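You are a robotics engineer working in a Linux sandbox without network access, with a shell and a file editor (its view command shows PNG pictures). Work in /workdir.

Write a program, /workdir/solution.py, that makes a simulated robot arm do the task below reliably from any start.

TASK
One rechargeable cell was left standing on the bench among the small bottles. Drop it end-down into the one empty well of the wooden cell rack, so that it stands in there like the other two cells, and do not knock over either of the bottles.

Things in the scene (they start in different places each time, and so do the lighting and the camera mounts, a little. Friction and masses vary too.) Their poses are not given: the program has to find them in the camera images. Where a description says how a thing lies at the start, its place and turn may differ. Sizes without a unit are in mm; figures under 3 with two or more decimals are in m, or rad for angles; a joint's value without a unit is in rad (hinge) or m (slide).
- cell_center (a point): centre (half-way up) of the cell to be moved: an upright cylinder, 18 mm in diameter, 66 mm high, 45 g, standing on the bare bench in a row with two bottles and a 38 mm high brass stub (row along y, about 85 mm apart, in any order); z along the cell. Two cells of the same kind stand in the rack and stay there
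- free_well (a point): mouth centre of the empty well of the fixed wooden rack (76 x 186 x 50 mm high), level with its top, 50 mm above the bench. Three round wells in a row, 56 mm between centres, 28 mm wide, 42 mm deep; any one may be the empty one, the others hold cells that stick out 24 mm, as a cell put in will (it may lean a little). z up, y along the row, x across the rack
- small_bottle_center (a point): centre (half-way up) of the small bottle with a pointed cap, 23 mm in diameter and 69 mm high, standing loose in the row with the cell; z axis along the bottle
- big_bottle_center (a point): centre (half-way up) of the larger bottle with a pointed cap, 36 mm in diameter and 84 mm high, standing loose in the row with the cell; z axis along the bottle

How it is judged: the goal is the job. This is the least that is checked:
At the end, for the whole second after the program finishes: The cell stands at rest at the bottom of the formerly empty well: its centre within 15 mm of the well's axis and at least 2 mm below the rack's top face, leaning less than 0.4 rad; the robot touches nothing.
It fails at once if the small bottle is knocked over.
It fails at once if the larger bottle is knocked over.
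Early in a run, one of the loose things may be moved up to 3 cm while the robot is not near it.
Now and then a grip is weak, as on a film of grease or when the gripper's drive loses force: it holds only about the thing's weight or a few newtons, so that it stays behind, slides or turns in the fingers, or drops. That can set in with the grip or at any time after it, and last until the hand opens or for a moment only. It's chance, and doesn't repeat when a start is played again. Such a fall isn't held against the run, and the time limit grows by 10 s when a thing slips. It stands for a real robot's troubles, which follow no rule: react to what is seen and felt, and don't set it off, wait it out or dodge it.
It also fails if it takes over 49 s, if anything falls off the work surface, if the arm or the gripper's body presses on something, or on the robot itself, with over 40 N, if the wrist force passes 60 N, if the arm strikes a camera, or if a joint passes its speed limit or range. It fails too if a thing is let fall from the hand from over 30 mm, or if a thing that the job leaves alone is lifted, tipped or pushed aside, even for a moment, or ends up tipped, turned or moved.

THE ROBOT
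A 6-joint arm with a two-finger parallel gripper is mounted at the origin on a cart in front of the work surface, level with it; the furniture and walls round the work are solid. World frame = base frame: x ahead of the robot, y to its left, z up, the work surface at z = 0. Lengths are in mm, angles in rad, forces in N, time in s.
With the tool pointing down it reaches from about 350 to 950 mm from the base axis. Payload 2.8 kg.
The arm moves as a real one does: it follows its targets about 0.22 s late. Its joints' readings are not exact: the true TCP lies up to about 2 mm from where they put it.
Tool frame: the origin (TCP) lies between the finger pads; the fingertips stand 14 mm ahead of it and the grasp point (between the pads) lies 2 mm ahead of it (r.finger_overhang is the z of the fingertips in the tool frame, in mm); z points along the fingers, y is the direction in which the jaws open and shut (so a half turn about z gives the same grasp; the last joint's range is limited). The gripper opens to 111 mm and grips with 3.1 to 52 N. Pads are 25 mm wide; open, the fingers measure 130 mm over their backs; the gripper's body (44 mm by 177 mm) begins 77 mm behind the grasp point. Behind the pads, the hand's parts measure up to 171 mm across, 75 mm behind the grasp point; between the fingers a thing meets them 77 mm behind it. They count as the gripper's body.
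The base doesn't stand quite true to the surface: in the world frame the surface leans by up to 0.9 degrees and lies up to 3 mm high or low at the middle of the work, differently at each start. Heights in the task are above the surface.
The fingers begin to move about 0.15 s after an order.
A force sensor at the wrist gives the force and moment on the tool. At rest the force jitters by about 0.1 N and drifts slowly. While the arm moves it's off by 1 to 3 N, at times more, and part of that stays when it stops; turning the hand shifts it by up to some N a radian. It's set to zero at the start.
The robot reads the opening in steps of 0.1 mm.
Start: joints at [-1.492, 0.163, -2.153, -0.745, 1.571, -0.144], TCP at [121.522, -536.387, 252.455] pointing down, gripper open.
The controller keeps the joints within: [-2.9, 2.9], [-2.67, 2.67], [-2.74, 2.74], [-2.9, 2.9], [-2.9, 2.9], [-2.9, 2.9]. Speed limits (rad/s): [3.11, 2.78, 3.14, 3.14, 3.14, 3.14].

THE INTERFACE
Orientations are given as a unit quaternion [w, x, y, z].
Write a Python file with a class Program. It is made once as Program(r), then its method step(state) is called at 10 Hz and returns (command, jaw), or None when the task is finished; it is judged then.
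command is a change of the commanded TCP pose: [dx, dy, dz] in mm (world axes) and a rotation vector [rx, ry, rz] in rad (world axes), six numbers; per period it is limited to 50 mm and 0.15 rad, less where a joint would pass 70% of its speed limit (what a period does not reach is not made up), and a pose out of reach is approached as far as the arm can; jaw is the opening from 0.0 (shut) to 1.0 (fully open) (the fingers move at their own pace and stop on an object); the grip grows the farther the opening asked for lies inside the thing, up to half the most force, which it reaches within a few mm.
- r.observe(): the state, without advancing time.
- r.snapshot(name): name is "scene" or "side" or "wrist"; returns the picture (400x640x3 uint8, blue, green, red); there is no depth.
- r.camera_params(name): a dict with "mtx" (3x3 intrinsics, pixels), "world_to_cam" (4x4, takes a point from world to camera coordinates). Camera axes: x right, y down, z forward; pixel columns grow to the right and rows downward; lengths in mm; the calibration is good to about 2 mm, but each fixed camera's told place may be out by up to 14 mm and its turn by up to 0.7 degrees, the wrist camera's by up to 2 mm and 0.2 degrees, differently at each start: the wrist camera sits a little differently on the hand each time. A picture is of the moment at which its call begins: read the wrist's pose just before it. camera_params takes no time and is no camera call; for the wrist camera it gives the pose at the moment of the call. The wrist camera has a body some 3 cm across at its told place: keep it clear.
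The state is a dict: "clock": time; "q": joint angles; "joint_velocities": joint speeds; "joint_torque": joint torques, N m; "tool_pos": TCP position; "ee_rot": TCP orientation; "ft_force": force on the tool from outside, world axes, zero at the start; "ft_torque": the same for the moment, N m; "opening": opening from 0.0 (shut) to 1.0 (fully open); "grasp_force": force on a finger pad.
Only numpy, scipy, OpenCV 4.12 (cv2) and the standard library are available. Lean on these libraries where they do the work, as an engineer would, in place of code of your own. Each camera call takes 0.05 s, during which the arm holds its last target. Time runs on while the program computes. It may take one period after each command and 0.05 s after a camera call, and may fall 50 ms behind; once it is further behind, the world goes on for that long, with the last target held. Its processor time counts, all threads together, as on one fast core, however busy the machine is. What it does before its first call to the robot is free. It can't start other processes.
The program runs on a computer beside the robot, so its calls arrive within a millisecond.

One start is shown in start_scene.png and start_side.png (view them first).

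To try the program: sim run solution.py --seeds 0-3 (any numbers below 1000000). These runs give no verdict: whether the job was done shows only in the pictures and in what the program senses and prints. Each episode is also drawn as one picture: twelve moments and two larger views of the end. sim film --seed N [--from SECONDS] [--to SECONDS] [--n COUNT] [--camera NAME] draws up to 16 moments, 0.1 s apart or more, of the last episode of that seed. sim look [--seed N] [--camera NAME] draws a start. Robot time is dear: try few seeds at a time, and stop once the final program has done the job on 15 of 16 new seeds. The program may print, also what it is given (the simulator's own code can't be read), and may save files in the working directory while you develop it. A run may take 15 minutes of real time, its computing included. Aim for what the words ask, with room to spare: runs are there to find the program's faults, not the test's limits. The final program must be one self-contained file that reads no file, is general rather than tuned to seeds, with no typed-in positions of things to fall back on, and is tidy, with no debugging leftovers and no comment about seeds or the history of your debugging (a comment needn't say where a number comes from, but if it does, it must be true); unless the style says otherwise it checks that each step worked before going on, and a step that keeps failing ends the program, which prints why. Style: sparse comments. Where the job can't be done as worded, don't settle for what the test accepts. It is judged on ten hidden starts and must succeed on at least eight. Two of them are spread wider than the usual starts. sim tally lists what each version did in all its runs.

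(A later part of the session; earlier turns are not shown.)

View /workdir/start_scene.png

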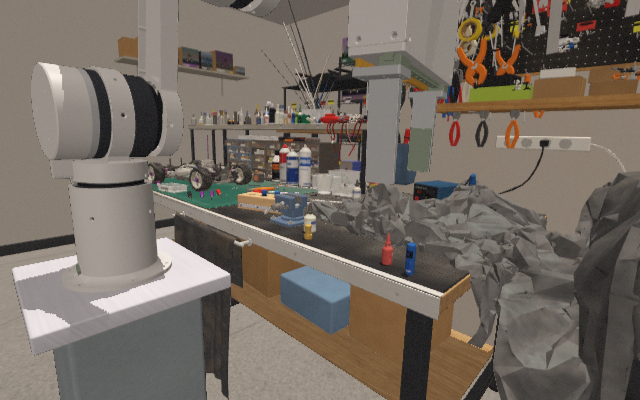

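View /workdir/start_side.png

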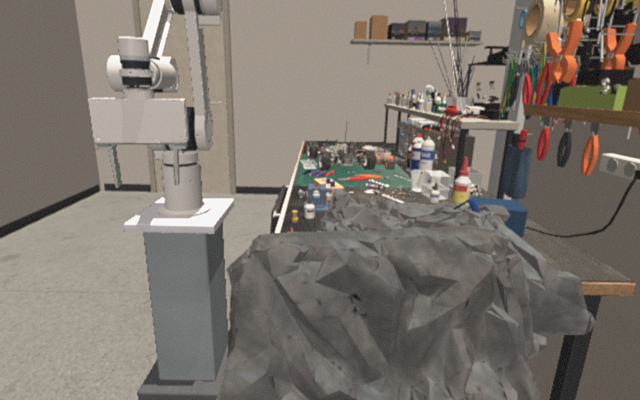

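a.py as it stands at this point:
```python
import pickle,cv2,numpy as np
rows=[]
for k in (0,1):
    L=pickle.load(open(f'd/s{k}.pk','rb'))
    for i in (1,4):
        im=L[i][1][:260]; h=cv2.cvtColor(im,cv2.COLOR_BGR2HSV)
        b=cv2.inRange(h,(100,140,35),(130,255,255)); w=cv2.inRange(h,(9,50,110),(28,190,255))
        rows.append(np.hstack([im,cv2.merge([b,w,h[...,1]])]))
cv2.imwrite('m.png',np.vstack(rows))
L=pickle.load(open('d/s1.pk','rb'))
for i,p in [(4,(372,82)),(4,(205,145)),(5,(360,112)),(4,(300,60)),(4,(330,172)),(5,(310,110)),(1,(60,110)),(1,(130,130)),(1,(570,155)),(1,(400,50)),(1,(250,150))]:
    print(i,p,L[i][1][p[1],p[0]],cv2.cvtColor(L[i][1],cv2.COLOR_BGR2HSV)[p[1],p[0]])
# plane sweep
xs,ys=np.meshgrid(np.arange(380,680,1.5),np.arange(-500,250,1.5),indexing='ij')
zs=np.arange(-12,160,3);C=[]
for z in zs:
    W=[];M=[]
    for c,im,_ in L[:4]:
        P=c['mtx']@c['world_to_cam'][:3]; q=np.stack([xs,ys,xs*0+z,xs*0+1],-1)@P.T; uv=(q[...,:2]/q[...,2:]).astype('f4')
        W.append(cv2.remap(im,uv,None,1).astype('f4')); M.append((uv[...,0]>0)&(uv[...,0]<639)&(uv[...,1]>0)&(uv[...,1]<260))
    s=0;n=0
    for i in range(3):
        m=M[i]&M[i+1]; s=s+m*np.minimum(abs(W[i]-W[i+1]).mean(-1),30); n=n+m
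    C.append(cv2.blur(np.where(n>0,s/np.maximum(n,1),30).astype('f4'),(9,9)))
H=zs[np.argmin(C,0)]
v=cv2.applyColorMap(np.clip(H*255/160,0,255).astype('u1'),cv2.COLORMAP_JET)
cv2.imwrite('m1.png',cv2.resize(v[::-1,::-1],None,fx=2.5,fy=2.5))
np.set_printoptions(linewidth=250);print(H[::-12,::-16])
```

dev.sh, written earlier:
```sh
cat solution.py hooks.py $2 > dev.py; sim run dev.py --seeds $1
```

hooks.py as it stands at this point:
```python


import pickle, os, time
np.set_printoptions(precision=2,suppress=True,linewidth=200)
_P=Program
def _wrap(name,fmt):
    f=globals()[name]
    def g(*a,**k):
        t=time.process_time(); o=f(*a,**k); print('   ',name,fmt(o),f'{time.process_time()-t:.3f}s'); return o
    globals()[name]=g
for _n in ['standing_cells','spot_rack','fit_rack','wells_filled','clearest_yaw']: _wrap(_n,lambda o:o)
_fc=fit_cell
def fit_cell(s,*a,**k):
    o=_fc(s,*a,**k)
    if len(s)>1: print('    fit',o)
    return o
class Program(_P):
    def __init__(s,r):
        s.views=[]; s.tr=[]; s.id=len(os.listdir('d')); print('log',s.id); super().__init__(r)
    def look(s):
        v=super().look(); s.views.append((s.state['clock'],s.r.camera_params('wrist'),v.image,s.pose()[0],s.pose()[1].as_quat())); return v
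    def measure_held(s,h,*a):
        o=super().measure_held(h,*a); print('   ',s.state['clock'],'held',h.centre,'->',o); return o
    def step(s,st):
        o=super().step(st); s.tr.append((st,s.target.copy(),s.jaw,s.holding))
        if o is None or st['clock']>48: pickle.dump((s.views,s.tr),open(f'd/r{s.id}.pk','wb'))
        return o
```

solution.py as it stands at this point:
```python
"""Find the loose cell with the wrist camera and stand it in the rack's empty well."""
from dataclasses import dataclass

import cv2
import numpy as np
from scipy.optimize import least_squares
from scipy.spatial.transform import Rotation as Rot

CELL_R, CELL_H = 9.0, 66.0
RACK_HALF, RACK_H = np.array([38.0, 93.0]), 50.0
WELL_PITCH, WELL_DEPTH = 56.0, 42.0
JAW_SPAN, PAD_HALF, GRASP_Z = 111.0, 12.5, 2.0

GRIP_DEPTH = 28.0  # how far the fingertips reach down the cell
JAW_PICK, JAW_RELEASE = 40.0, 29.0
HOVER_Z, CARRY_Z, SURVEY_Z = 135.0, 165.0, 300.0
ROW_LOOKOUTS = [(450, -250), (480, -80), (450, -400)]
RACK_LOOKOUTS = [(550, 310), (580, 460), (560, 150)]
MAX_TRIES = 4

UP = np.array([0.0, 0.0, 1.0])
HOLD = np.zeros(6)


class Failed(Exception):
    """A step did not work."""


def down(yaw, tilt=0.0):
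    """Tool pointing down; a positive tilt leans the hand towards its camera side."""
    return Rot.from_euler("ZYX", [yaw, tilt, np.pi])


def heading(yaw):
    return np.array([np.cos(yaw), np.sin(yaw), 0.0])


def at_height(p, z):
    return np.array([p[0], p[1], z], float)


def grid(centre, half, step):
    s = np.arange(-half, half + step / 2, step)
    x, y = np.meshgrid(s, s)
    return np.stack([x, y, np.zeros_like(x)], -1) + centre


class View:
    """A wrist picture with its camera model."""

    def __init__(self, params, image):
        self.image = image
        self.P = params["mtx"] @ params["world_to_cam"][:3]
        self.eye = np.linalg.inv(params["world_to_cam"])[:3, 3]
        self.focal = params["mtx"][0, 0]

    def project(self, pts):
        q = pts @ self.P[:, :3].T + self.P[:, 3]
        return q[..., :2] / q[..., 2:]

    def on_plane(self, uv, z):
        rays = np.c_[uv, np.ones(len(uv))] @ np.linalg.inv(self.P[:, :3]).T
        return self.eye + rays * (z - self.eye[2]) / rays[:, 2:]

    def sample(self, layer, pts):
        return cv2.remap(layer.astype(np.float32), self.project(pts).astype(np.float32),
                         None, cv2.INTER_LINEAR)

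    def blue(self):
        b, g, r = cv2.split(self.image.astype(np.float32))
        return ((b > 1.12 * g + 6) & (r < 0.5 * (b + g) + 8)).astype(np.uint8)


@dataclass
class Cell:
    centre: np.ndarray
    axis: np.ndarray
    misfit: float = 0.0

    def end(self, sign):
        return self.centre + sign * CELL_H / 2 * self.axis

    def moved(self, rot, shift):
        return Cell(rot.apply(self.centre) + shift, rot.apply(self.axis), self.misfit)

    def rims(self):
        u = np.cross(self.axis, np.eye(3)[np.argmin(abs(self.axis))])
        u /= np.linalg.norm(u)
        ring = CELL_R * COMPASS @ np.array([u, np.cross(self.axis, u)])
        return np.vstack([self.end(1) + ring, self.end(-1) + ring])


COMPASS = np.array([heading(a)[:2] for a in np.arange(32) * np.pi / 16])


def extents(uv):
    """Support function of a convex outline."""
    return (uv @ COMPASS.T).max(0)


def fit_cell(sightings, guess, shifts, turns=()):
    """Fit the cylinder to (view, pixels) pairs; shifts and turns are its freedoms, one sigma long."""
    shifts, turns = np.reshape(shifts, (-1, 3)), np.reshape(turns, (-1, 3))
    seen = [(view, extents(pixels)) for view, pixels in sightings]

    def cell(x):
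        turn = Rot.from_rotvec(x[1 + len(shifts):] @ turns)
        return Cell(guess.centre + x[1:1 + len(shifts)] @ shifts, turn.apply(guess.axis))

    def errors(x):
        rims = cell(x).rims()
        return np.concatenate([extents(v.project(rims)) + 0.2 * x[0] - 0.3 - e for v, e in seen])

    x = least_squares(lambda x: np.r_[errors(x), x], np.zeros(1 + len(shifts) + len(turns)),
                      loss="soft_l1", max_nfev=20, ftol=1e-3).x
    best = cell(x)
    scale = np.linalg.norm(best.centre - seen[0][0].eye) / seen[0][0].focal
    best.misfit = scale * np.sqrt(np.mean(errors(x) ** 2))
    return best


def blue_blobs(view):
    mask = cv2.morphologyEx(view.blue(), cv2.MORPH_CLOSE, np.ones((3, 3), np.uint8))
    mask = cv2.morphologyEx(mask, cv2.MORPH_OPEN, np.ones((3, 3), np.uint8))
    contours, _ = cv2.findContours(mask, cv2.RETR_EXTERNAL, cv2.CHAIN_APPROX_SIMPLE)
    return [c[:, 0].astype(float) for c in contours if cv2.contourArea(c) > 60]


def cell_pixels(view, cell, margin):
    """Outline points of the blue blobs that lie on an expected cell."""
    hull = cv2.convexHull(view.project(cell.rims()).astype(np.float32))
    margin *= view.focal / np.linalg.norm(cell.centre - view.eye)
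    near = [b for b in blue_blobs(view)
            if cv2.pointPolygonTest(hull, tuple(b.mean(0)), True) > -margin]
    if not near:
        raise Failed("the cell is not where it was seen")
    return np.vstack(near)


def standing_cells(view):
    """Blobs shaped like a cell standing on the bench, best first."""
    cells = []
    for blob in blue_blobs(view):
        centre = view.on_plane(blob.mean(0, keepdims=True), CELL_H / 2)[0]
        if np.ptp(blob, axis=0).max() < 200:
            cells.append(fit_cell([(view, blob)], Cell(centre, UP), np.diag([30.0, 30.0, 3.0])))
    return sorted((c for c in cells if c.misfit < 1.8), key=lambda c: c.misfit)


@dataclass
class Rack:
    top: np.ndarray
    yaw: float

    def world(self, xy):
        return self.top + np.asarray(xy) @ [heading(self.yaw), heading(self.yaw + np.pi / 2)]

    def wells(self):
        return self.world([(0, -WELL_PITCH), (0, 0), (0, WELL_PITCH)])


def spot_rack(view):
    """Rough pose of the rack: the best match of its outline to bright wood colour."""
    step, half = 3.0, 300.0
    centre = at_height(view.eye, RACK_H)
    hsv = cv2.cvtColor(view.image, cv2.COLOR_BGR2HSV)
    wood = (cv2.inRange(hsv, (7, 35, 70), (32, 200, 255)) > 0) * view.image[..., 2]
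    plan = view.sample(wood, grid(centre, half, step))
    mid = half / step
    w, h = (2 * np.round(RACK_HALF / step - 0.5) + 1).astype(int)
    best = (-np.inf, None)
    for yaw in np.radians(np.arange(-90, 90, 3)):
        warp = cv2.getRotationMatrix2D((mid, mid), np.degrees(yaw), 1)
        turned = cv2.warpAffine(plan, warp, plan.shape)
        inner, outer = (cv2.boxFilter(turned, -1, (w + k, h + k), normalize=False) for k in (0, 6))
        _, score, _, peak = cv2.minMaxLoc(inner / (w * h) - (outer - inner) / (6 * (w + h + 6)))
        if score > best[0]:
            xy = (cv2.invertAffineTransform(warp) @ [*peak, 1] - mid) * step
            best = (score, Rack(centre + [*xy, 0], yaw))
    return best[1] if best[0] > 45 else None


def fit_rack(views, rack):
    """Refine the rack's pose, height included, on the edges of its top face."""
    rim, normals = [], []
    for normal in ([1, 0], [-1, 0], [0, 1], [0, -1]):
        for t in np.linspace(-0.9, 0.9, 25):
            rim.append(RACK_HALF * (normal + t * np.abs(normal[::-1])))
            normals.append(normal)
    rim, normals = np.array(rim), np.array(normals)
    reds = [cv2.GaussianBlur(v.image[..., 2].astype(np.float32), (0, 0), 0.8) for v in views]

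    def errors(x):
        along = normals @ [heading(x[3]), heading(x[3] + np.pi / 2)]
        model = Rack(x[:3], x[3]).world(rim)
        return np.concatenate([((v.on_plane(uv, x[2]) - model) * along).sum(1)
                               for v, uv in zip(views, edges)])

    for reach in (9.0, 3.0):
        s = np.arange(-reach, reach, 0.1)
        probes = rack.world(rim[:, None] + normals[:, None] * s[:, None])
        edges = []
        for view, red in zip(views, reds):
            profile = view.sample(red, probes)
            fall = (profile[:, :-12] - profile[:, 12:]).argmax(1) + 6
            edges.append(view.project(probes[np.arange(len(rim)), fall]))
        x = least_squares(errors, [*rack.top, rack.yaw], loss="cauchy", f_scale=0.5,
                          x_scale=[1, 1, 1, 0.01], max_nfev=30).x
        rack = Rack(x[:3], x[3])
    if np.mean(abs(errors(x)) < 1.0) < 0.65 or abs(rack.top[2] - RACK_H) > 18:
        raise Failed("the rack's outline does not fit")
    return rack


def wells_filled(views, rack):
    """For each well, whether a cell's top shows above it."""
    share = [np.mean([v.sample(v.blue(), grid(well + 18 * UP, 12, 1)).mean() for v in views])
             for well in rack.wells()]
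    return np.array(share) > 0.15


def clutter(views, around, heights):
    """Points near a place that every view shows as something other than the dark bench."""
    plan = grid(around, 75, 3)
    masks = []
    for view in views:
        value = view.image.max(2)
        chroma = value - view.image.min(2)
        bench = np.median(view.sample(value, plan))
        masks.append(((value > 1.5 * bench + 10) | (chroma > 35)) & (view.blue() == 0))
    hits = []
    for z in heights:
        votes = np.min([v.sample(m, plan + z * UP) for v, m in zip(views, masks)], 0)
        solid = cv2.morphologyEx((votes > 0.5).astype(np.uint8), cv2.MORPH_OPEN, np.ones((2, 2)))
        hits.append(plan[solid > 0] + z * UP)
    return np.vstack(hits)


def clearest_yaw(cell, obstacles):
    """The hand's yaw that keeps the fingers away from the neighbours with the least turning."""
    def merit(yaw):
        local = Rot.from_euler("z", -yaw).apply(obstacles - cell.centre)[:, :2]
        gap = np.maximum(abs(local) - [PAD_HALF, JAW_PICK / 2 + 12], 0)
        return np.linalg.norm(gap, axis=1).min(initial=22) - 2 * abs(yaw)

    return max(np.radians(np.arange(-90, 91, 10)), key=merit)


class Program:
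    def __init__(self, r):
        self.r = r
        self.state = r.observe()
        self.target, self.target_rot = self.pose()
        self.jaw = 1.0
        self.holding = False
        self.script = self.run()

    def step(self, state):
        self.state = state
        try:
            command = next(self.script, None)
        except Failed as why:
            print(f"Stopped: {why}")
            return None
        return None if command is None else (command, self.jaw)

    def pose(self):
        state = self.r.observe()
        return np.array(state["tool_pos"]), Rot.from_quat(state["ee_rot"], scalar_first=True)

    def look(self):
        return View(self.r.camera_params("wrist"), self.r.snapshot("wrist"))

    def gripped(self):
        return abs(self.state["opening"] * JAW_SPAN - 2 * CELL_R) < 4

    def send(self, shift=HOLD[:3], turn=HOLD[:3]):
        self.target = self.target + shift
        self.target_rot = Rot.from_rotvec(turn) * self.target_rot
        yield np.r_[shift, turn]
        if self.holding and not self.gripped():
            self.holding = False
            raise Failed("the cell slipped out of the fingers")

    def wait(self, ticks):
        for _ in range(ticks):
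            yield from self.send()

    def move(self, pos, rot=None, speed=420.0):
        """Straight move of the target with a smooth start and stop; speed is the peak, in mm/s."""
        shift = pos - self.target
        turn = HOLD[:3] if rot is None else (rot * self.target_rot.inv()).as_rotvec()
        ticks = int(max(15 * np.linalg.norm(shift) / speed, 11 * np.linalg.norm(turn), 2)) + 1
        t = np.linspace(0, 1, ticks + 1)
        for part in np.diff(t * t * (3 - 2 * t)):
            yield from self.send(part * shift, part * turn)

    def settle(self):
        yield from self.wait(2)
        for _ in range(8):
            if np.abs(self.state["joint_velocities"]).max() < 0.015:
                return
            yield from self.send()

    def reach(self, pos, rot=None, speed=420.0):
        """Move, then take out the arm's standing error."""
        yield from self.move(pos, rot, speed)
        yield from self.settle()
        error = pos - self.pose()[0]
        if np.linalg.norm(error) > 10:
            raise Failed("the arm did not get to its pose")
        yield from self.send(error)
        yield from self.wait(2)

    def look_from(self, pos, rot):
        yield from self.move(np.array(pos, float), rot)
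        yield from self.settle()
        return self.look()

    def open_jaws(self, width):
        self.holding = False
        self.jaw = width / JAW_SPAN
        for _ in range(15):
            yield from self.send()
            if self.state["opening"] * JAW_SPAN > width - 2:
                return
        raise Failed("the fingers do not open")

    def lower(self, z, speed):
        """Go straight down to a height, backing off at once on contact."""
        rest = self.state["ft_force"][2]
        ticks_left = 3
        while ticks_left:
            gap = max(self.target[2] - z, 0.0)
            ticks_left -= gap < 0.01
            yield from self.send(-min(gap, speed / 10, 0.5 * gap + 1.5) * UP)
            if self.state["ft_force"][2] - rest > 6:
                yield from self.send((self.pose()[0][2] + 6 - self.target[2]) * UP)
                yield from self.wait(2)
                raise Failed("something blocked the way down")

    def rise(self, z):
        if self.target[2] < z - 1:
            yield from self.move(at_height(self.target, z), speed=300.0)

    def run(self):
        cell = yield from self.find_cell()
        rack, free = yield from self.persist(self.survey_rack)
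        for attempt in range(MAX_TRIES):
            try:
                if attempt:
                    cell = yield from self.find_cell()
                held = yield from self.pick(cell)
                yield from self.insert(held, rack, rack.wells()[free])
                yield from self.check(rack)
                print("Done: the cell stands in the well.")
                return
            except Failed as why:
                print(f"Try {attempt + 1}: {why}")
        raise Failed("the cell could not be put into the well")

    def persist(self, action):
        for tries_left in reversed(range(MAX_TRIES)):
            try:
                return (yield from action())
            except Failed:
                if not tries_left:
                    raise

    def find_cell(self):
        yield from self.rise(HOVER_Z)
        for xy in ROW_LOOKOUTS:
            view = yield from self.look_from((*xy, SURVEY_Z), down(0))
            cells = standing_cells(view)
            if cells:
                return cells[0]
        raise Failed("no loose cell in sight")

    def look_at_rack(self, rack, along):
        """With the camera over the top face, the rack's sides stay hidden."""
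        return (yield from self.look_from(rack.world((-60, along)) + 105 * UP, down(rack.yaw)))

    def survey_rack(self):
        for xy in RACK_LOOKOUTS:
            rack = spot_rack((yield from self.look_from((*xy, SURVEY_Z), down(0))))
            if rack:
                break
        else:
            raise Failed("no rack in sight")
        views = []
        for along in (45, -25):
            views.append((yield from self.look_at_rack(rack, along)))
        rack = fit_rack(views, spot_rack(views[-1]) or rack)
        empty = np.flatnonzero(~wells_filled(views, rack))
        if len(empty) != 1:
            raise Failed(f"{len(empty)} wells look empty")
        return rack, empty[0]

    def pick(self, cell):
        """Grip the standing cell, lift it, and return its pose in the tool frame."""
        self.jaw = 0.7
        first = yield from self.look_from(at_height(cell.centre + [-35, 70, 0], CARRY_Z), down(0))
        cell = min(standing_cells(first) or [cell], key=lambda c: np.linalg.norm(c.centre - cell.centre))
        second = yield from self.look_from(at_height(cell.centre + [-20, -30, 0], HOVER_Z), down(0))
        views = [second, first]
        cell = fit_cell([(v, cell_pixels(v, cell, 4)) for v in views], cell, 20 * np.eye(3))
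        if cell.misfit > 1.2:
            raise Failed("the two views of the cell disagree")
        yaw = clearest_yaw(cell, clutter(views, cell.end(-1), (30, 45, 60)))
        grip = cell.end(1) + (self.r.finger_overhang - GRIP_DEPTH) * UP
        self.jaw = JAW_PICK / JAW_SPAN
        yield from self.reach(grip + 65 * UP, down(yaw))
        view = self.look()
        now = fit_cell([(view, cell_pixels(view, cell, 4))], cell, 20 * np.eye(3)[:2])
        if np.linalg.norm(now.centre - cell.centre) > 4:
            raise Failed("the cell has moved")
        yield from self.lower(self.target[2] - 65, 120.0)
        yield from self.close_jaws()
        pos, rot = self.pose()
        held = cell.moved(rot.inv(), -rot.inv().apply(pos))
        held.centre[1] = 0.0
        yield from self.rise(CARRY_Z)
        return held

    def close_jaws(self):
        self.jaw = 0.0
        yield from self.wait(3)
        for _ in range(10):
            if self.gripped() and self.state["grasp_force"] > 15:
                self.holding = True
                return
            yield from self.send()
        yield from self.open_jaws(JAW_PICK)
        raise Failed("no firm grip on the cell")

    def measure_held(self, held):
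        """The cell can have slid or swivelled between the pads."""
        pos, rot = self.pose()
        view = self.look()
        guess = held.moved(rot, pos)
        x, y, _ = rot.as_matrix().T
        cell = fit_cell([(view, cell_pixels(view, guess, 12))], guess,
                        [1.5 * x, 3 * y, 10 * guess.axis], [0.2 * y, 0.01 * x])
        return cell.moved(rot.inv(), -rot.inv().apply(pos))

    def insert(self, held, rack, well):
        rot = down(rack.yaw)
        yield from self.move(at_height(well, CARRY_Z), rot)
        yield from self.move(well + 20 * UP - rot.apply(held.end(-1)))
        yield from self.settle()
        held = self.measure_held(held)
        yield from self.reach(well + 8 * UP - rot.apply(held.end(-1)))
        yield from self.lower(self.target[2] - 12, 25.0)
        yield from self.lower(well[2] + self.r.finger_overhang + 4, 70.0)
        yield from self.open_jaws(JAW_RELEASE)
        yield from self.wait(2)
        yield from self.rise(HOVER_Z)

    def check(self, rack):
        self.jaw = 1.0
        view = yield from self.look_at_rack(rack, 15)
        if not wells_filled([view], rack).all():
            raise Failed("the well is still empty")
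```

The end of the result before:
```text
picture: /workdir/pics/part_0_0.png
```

```bash
cd /workdir; cat > a.py <<'E'
import pickle
from solution import *
V,tr=pickle.load(open('d/r2.pk','rb'))
r=Rack(np.array([569.65,225.58,56.62]),-0.38756)
out=[]
for i in (1,2,3,7):
    v=View(V[i][1],V[i][2]); im=cv2.resize(v.image,None,fx=4,fy=4,interpolation=cv2.INTER_CUBIC)
    def d(p):
        for u in v.project(p): cv2.circle(im,tuple(((u+.5)*4).astype(int)),2,(0,0,255),-1)
    for w in r.wells(): d(w+14*np.c_[COMPASS,np.zeros(32)])
    c=np.array([[1,1],[1,-1],[-1,-1],[-1,1],[1,1]])*RACK_HALF
    for k in range(4): d(r.world(np.linspace(c[k],c[k+1],20)))
    u=(v.project(r.top)*4).astype(int); x=max(u[0]-760,0);y=max(u[1]-300,0)
    out.append(im[y:y+620,x:x+1520])
cv2.imwrite('m.png',np.vstack(out[1:]))
E
python3 a.py
```

View /workdir/m.png

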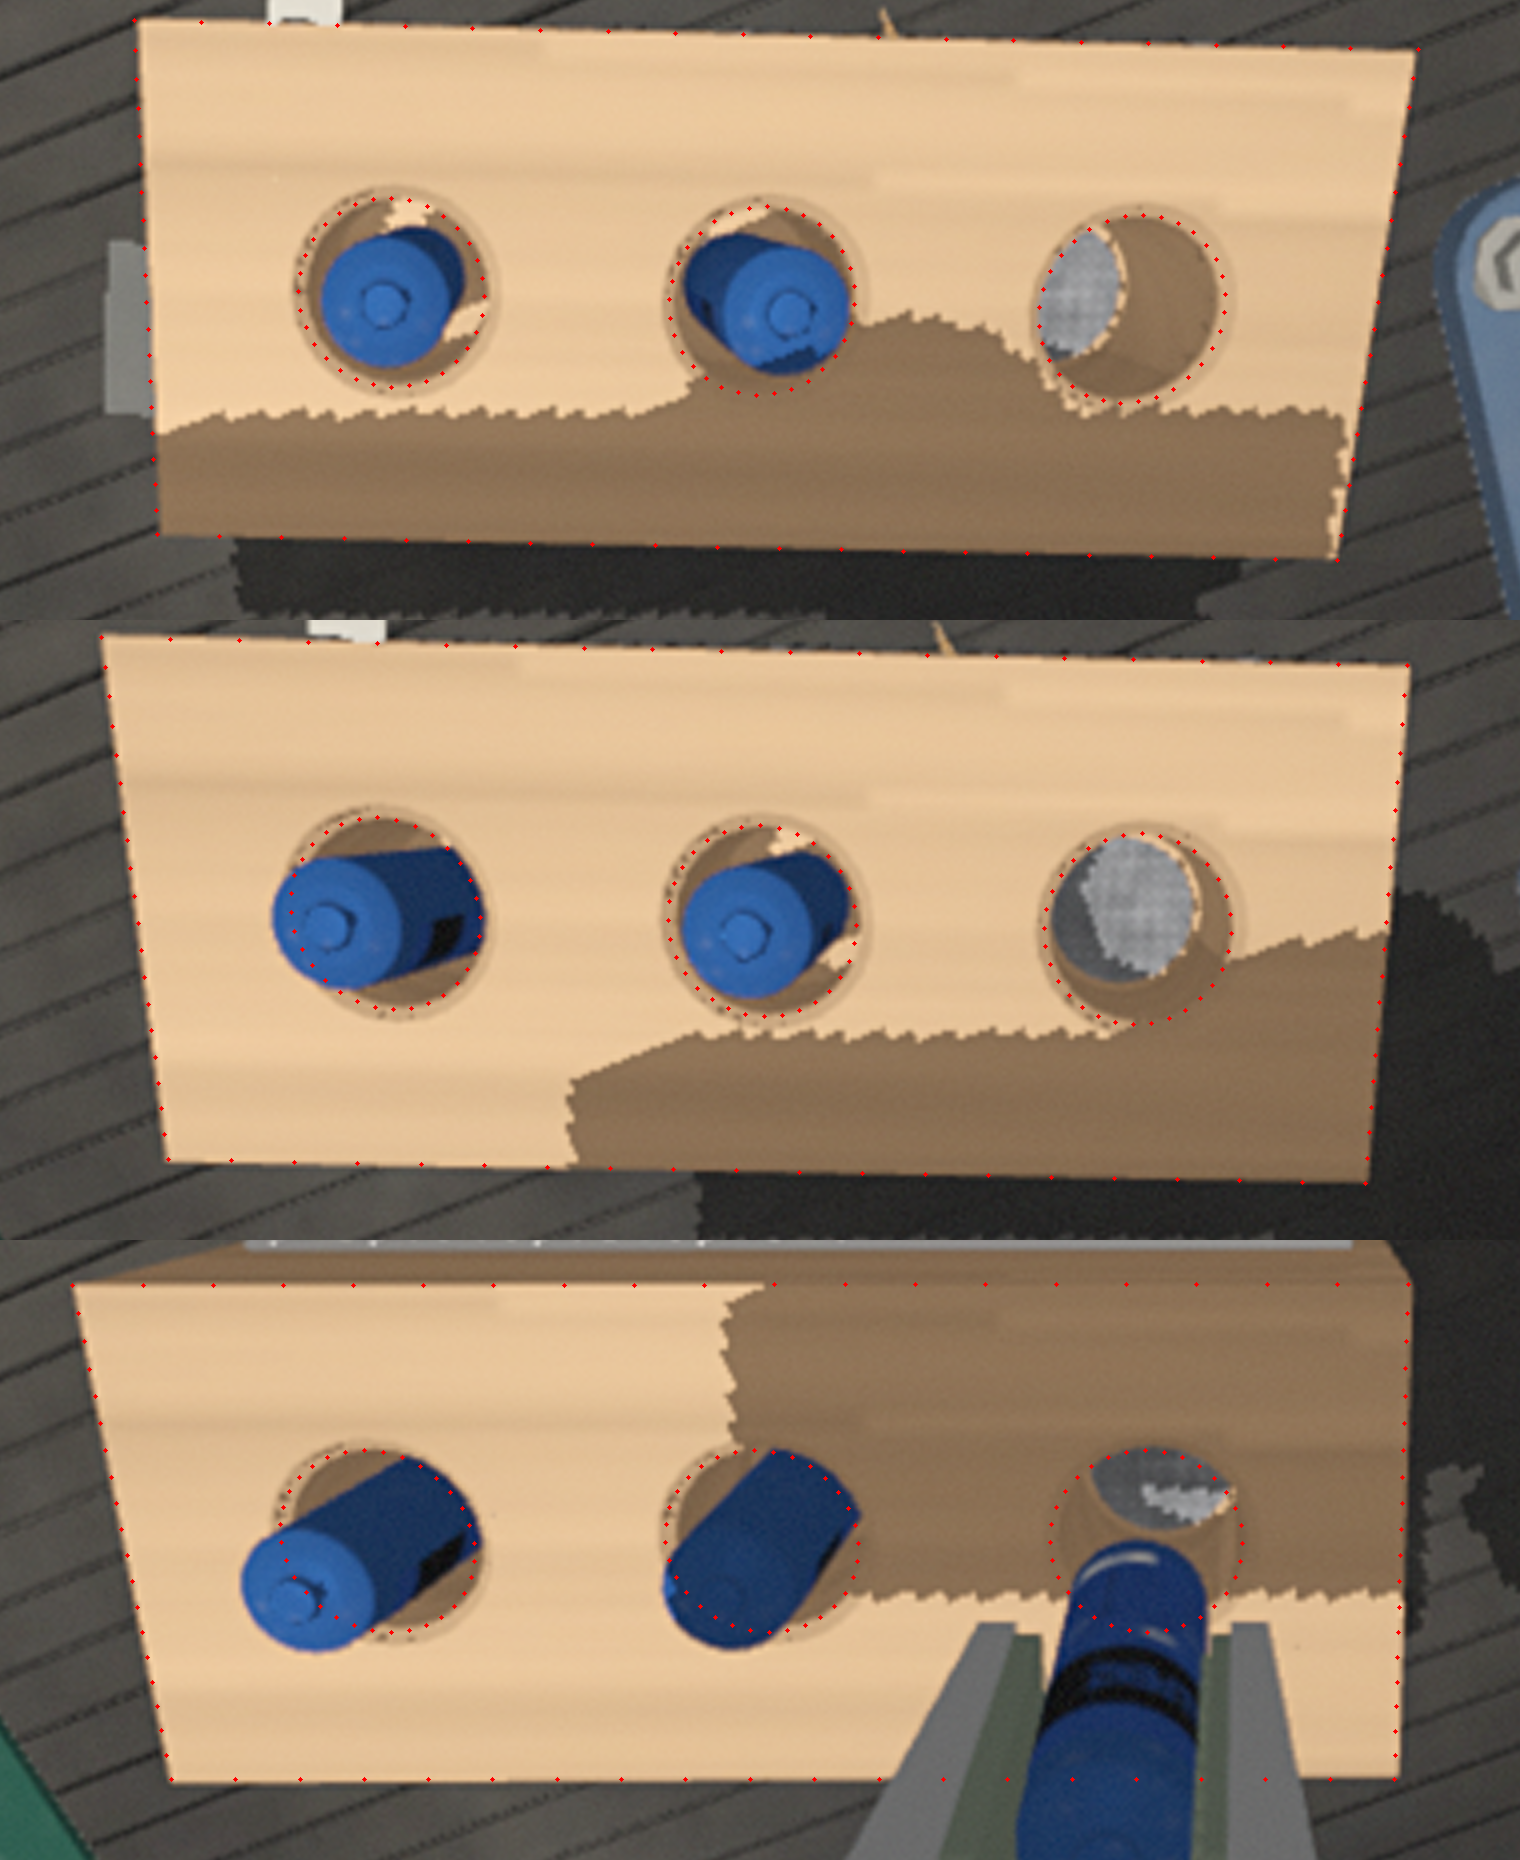

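```bash
cd /workdir; cat > a.py <<'E'
import pickle
from solution import *
np.set_printoptions(precision=2,suppress=True,linewidth=200)
V,tr=pickle.load(open('d/r2.pk','rb'))
out=[]
for i,c in ((7,[-.3,.8,19.6]),(8,[-.3,.8,19.6]),(6,None),(5,None)):
    v=View(V[i][1],V[i][2]); im=cv2.resize(v.image,None,fx=6,fy=6,interpolation=cv2.INTER_CUBIC)
    cell=Cell(np.array(c),-UP).moved(Rot.from_quat(V[i][4]),V[i][3]) if c else Cell(np.array([466.22,-142.61,32.46]),UP)
    px=cell_pixels(v,cell,10)
    print(extents(v.project(cell.rims()))-extents(px))
    for u in v.project(cell.rims()): cv2.circle(im,tuple(((u+.5)*6).astype(int)),2,(0,0,255),-1)
    for u in px: cv2.circle(im,tuple(((u+.5)*6).astype(int)),2,(0,255,0),-1)
    u=(v.project(cell.centre)*6).astype(int); x=u[0]-220;y=u[1]-350
    out.append(im[y:y+750,x:x+440])
cv2.imwrite('m.png',np.hstack(out))
Q=np.array([t[0]['q'] for t in tr]);P=np.array([t[0]['tool_pos'] for t in tr])
r=P[:,0]*np.cos(Q[:,0])+P[:,1]*np.sin(Q[:,0]); t=-P[:,0]*np.sin(Q[:,0])+P[:,1]*np.cos(Q[:,0])
a=Q[:,1];b=a-Q[:,2];c=b+Q[:,3]-np.pi/2
A=np.c_[np.sin(a),np.sin(b),np.cos(b),np.ones(len(a)),c];x=np.linalg.lstsq(A,r)[0];print(x,np.std(A@x-r),t.mean())
A=np.c_[np.cos(a),np.cos(b),np.sin(b),np.ones(len(a)),c];x=np.linalg.lstsq(A,P[:,2])[0];print(x,np.std(A@x-P[:,2]))
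E
python3 a.py
```

View /workdir/m.png

View /workdir/pics/film_7_1.png

```text
[ 1.    0.25 -1.17 -1.78 -1.54 -0.93 -0.79 -0.46  0.44  0.4   0.69  0.77  1.78  2.54  2.88  3.07  3.9   2.97  0.94  1.66  2.6   2.95  3.67  4.23  5.09  4.51  4.22  4.06  3.71  3.04  2.57  1.64]
[ -0.01  -2.11  -4.77  -6.51  -7.9   -9.24 -10.18 -10.46  -9.55  -9.8   -9.25  -7.82  -6.7   -5.22  -3.39  -0.63   2.91   3.56   3.47   5.56   7.55   9.05  10.36  10.89  11.09  10.78   9.75   8.76
   7.94   6.09   4.31   2.4 ]
[ 0.74 -0.    0.09  0.2   0.57  0.72  1.01  0.88  0.8   0.99  1.01  1.08  1.09  0.88  0.94  0.63  0.64 -0.15 -1.04 -0.64 -0.06 -0.09  0.22  0.75  1.77  1.1   0.91  1.22  1.29  1.27  1.22  0.76]
[ 1.31  0.87  0.4  -0.48 -0.02 -0.09  0.1   0.32  1.14  0.81  0.88  1.18  1.4   1.12  1.13  1.15  1.74  0.69  0.18 -0.06 -0.57 -0.02  0.13  0.46  1.25  0.73  0.68  0.84  1.32  1.16  1.13  1.  ]
[ 416.15  350.59   -0.    219.18 -217.1 ] 0.005516478723472246 79.09922063074836
[ 416.13  350.58    0.01   79.55 -219.94] 0.005424251123406077
```

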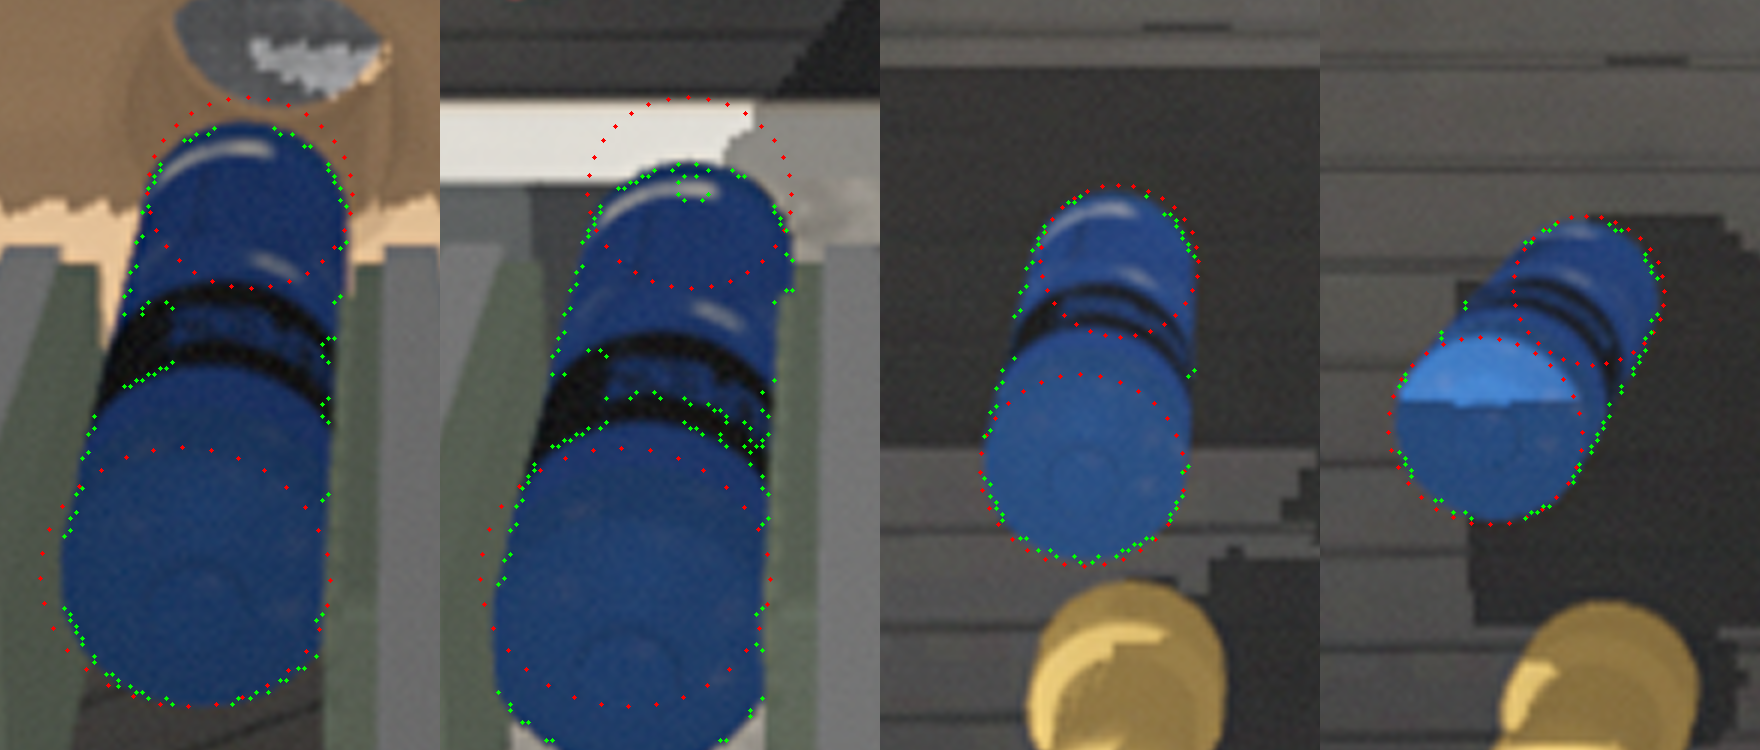

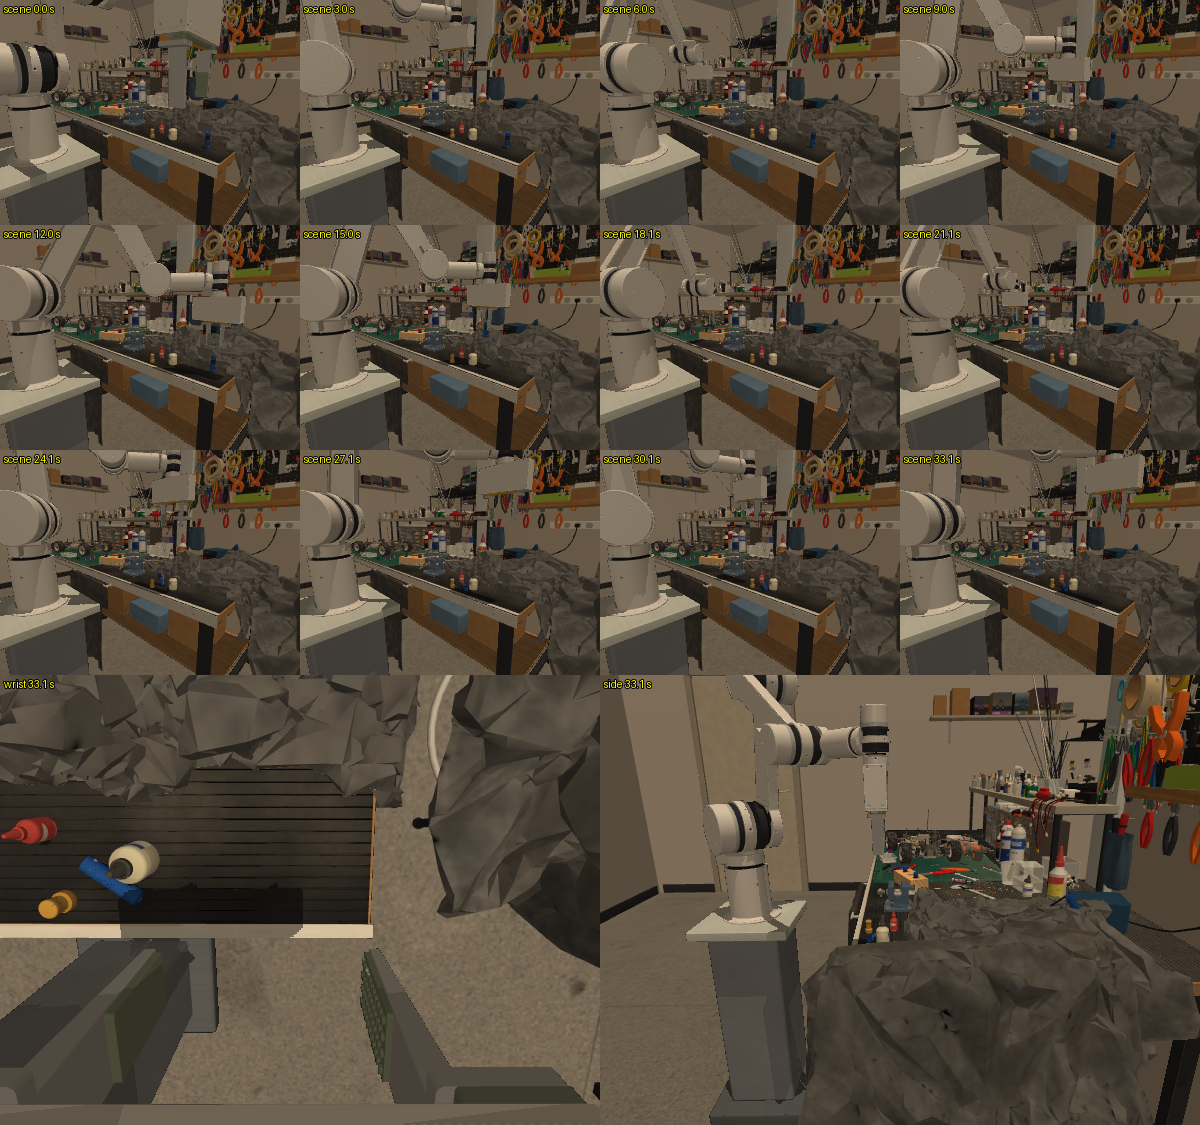

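```bash
cd /workdir; python3 - <<'E'
s=open('solution.py').read()
a=s.index('def fit_cell'); b=s.index('def blue_blobs')
s=s[:a]+'''def fit_cell(sightings, guess, shifts, turns=(), pivot=None):
    """Fit the cylinder to (view, pixels) pairs; shifts and turns are its freedoms, one sigma long."""
    shifts, turns = np.reshape(shifts, (-1, 3)), np.reshape(turns, (-1, 3))
    pivot = guess.centre if pivot is None else pivot
    seen = [(view, extents(pixels)) for view, pixels in sightings]

    def cell(x):
        turn = Rot.from_rotvec(x[1 + len(shifts):] @ turns)
        slid = guess.centre - pivot + x[1:1 + len(shifts)] @ shifts
        return Cell(pivot + turn.apply(slid), turn.apply(guess.axis))

    def errors(x):
        rims, mask_inset = cell(x).rims(), 0.7 + 0.3 * x[0]
        return np.concatenate([extents(v.project(rims)) - mask_inset - e for v, e in seen])

    x = least_squares(lambda x: np.r_[0.4 * errors(x), x], np.zeros(1 + len(shifts) + len(turns)),
                      max_nfev=15, ftol=1e-3).x
    best = cell(x)
    scale = np.linalg.norm(best.centre - seen[0][0].eye) / seen[0][0].focal
    best.misfit = scale * np.sqrt(np.mean(errors(x) ** 2))
    return best


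'''+s[b:]
s=s.replace("if c.misfit < 1.8)","if c.misfit < 1.8 and abs(c.centre[2] - CELL_H / 2) < 15)")
s=s.replace("np.ones((3, 3), np.uint8))\n    mask = cv2.morphologyEx(mask, cv2.MORPH_OPEN","np.ones((5, 5), np.uint8))\n    mask = cv2.morphologyEx(mask, cv2.MORPH_OPEN")
a=s.index('    def lower'); b=s.index('    def rise')
s=s[:a]+'''    def lower(self, goal, speed, tip=HOLD[:3]):
        """Steer a point of the tool straight down to a goal, backing off at once on contact."""
        rest = self.state["ft_force"][2]
        last_z = goal[2] - self.target_rot.apply(tip)[2]
        ticks_left = 3
        while ticks_left:
            pos, rot = self.pose()
            gap = max(self.target[2] - last_z, 0.0)
            ticks_left -= gap < 0.01
            aside = np.clip(0.2 * (goal - pos - rot.apply(tip)), -1, 1)
            yield from self.send(at_height(aside, -min(gap, speed / 10, 0.4 * gap + 1.5)))
            if self.state["ft_force"][2] - rest > 6:
                yield from self.send((self.pose()[0][2] + 6 - self.target[2]) * UP)
                yield from self.wait(2)
                raise Failed("something blocked the way down")

'''+s[b:]
a=s.index('    def reach'); b=s.index('    def look_from')
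s=s[:a]+s[b:]
s=s.replace('''                if attempt:
                    cell = yield from self.find_cell()
                held = yield from self.pick(cell)
''','''                if not self.holding:
                    if attempt:
                        cell = yield from self.find_cell()
                    held = yield from self.pick(cell)
''')
s=s.replace("yield from self.reach(grip + 65 * UP, down(yaw))\n        view = self.look()","view = yield from self.look_from(grip + 65 * UP, down(yaw))")
s=s.replace("self.lower(self.target[2] - 65, 120.0)","self.lower(grip, 80.0)")
s=s.replace("[1.5 * x, 3 * y, 10 * guess.axis], [0.2 * y, 0.01 * x])","[0.4 * x, 3 * y, 10 * guess.axis], [0.2 * y, 0.01 * x], pos)")
s=s.replace('''        yield from self.rise(CARRY_Z)
        return held''','''        self.measure_held(held)
        yield from self.rise(CARRY_Z)
        return held''')
a=s.index('        yield from self.move(at_height(well, CARRY_Z), rot)'); b=s.index('        yield from self.open_jaws(JAW_RELEASE)')
s=s[:a]+'''        yield from self.rise(CARRY_Z)
        yield from self.move(at_height(well, CARRY_Z), rot)
        yield from self.move(well + 24 * UP - rot.apply(held.end(-1)))
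        yield from self.settle()
        held = self.measure_held(held)
        foot = held.end(-1)
        depth = min(foot[2] - self.r.finger_overhang - 4, WELL_DEPTH - 4)
        yield from self.lower(well - depth * UP, 28.0, foot)
'''+s[b:]
open('solution.py','w').write(s)
h=open('hooks.py').read()
h=h.replace("len(os.listdir('d'))","int.from_bytes(os.urandom(2))")
h=h.replace("'spot_rack',","").replace("'standing_cells',","")
open('hooks.py','w').write(h)
E
sh dev.sh 2-5
```

```text
seed 2: ran (22.22 s, 0.12 s of it while the program computed)
  peaks (forces smoothed over 0.04 s; joint_speed as a share of its limit): {'wrist_N': 3.83, 'joint_speed': 0.42}
  printed:
    log 51411
        fit_rack Rack(top=array([450.13, 262.04,  53.3 ]), yaw=np.float64(-0.3293767469141168)) 0.020s
        wells_filled [False  True  True] 0.032s
        fit Cell(centre=array([ 456.  , -148.5 ,   29.37]), axis=array([0., 0., 1.]), misfit=np.float64(0.3738141821342937))
        clearest_yaw -1.0471975511965976 0.000s
        13.5667 held [ 2.48  0.   19.66] -> Cell(centre=array([ 1.7 ,  1.25, 17.32]), axis=array([ 0.04,  0.01, -1.  ]), misfit=np.float64(0.28810610209654997))
        16.4167 held [ 2.48  0.   19.66] -> Cell(centre=array([ 1.47,  1.06, 17.67]), axis=array([ 0.05,  0.01, -1.  ]), misfit=np.float64(0.3186781528051785))
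        wells_filled [ True  True  True] 0.015s
    Done: the cell stands in the well.
seed 3: ran (22.31 s, 0.11 s of it while the program computed)
  peaks (forces smoothed over 0.04 s; joint_speed as a share of its limit): {'wrist_N': 2.01, 'joint_speed': 0.35}
  printed:
    log 41784
        fit_rack Rack(top=array([458.1 , 269.31,  50.32]), yaw=np.float64(0.06384954205679588)) 0.016s
        wells_filled [ True  True False] 0.032s
        fit Cell(centre=array([ 440.04, -233.2 ,   27.36]), axis=array([0., 0., 1.]), misfit=np.float64(0.4502664888629636))
        clearest_yaw 0.0 0.004s
        12.8583 held [-2.07  0.   20.1 ] -> Cell(centre=array([-2.22,  0.41, 20.27]), axis=array([ 0.01,  0.01, -1.  ]), misfit=np.float64(0.36327597412269086))
        16.4083 held [-2.07  0.   20.1 ] -> Cell(centre=array([-2.51,  0.41, 20.35]), axis=array([ 0.02,  0.01, -1.  ]), misfit=np.float64(0.34018061729549))
        wells_filled [ True  True  True] 0.018s
    Done: the cell stands in the well.
seed 4: ran (24.02 s, 0.12 s of it while the program computed)
  peaks (forces smoothed over 0.04 s; joint_speed as a share of its limit): {'wrist_N': 1.84, 'joint_speed': 0.42}
  printed:
    log 51209
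        fit_rack Rack(top=array([576.54, 295.73,  50.85]), yaw=np.float64(-0.3362532139852148)) 0.020s
        wells_filled [ True False  True] 0.028s
        fit Cell(centre=array([ 452.9 , -327.77,   33.89]), axis=array([0., 0., 1.]), misfit=np.float64(0.3585715841855895))
        clearest_yaw -1.5707963267948966 0.004s
        14.675 held [-0.91  0.   19.75] -> Cell(centre=array([-1.47,  1.04, 20.  ]), axis=array([ 0.03, -0.  , -1.  ]), misfit=np.float64(0.21850088230315104))
        18.425 held [-0.91  0.   19.75] -> Cell(centre=array([-1.65,  0.81, 20.14]), axis=array([ 0.04,  0.  , -1.  ]), misfit=np.float64(0.2082633968550337))
        wells_filled [ True  True  True] 0.016s
    Done: the cell stands in the well.
seed 5: ran (21.67 s, 0.07 s of it while the program computed)
  peaks (forces smoothed over 0.04 s; joint_speed as a share of its limit): {'wrist_N': 4.7, 'joint_speed': 0.39}
  printed:
    log 15234
        fit_rack Rack(top=array([566.33, 321.22,  54.05]), yaw=np.float64(-0.17449223386964277)) 0.027s
        wells_filled [False  True  True] 0.031s
        fit Cell(centre=array([ 420.43, -208.86,   26.96]), axis=array([0., 0., 1.]), misfit=np.float64(0.39015997199985153))
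        clearest_yaw 0.0 0.000s
        12.7167 held [-2.36  0.   20.17] -> Cell(centre=array([-2.92,  0.93, 21.13]), axis=array([ 0.03,  0.01, -1.  ]), misfit=np.float64(0.2700584489633279))
        15.9667 held [-2.36  0.   20.17] -> Cell(centre=array([-3.01,  0.94, 20.48]), axis=array([ 0.03,  0.01, -1.  ]), misfit=np.float64(0.282449777471513))
        wells_filled [ True  True  True] 0.014s
    Done: the cell stands in the well.
seed 2 drawn, picture: /workdir/pics/film_11_2.png
seed 3 drawn, picture: /workdir/pics/film_11_3.png
seed 4 drawn, picture: /workdir/pics/film_11_4.png
seed 5 drawn, picture: /workdir/pics/film_11_5.png
4 run
```

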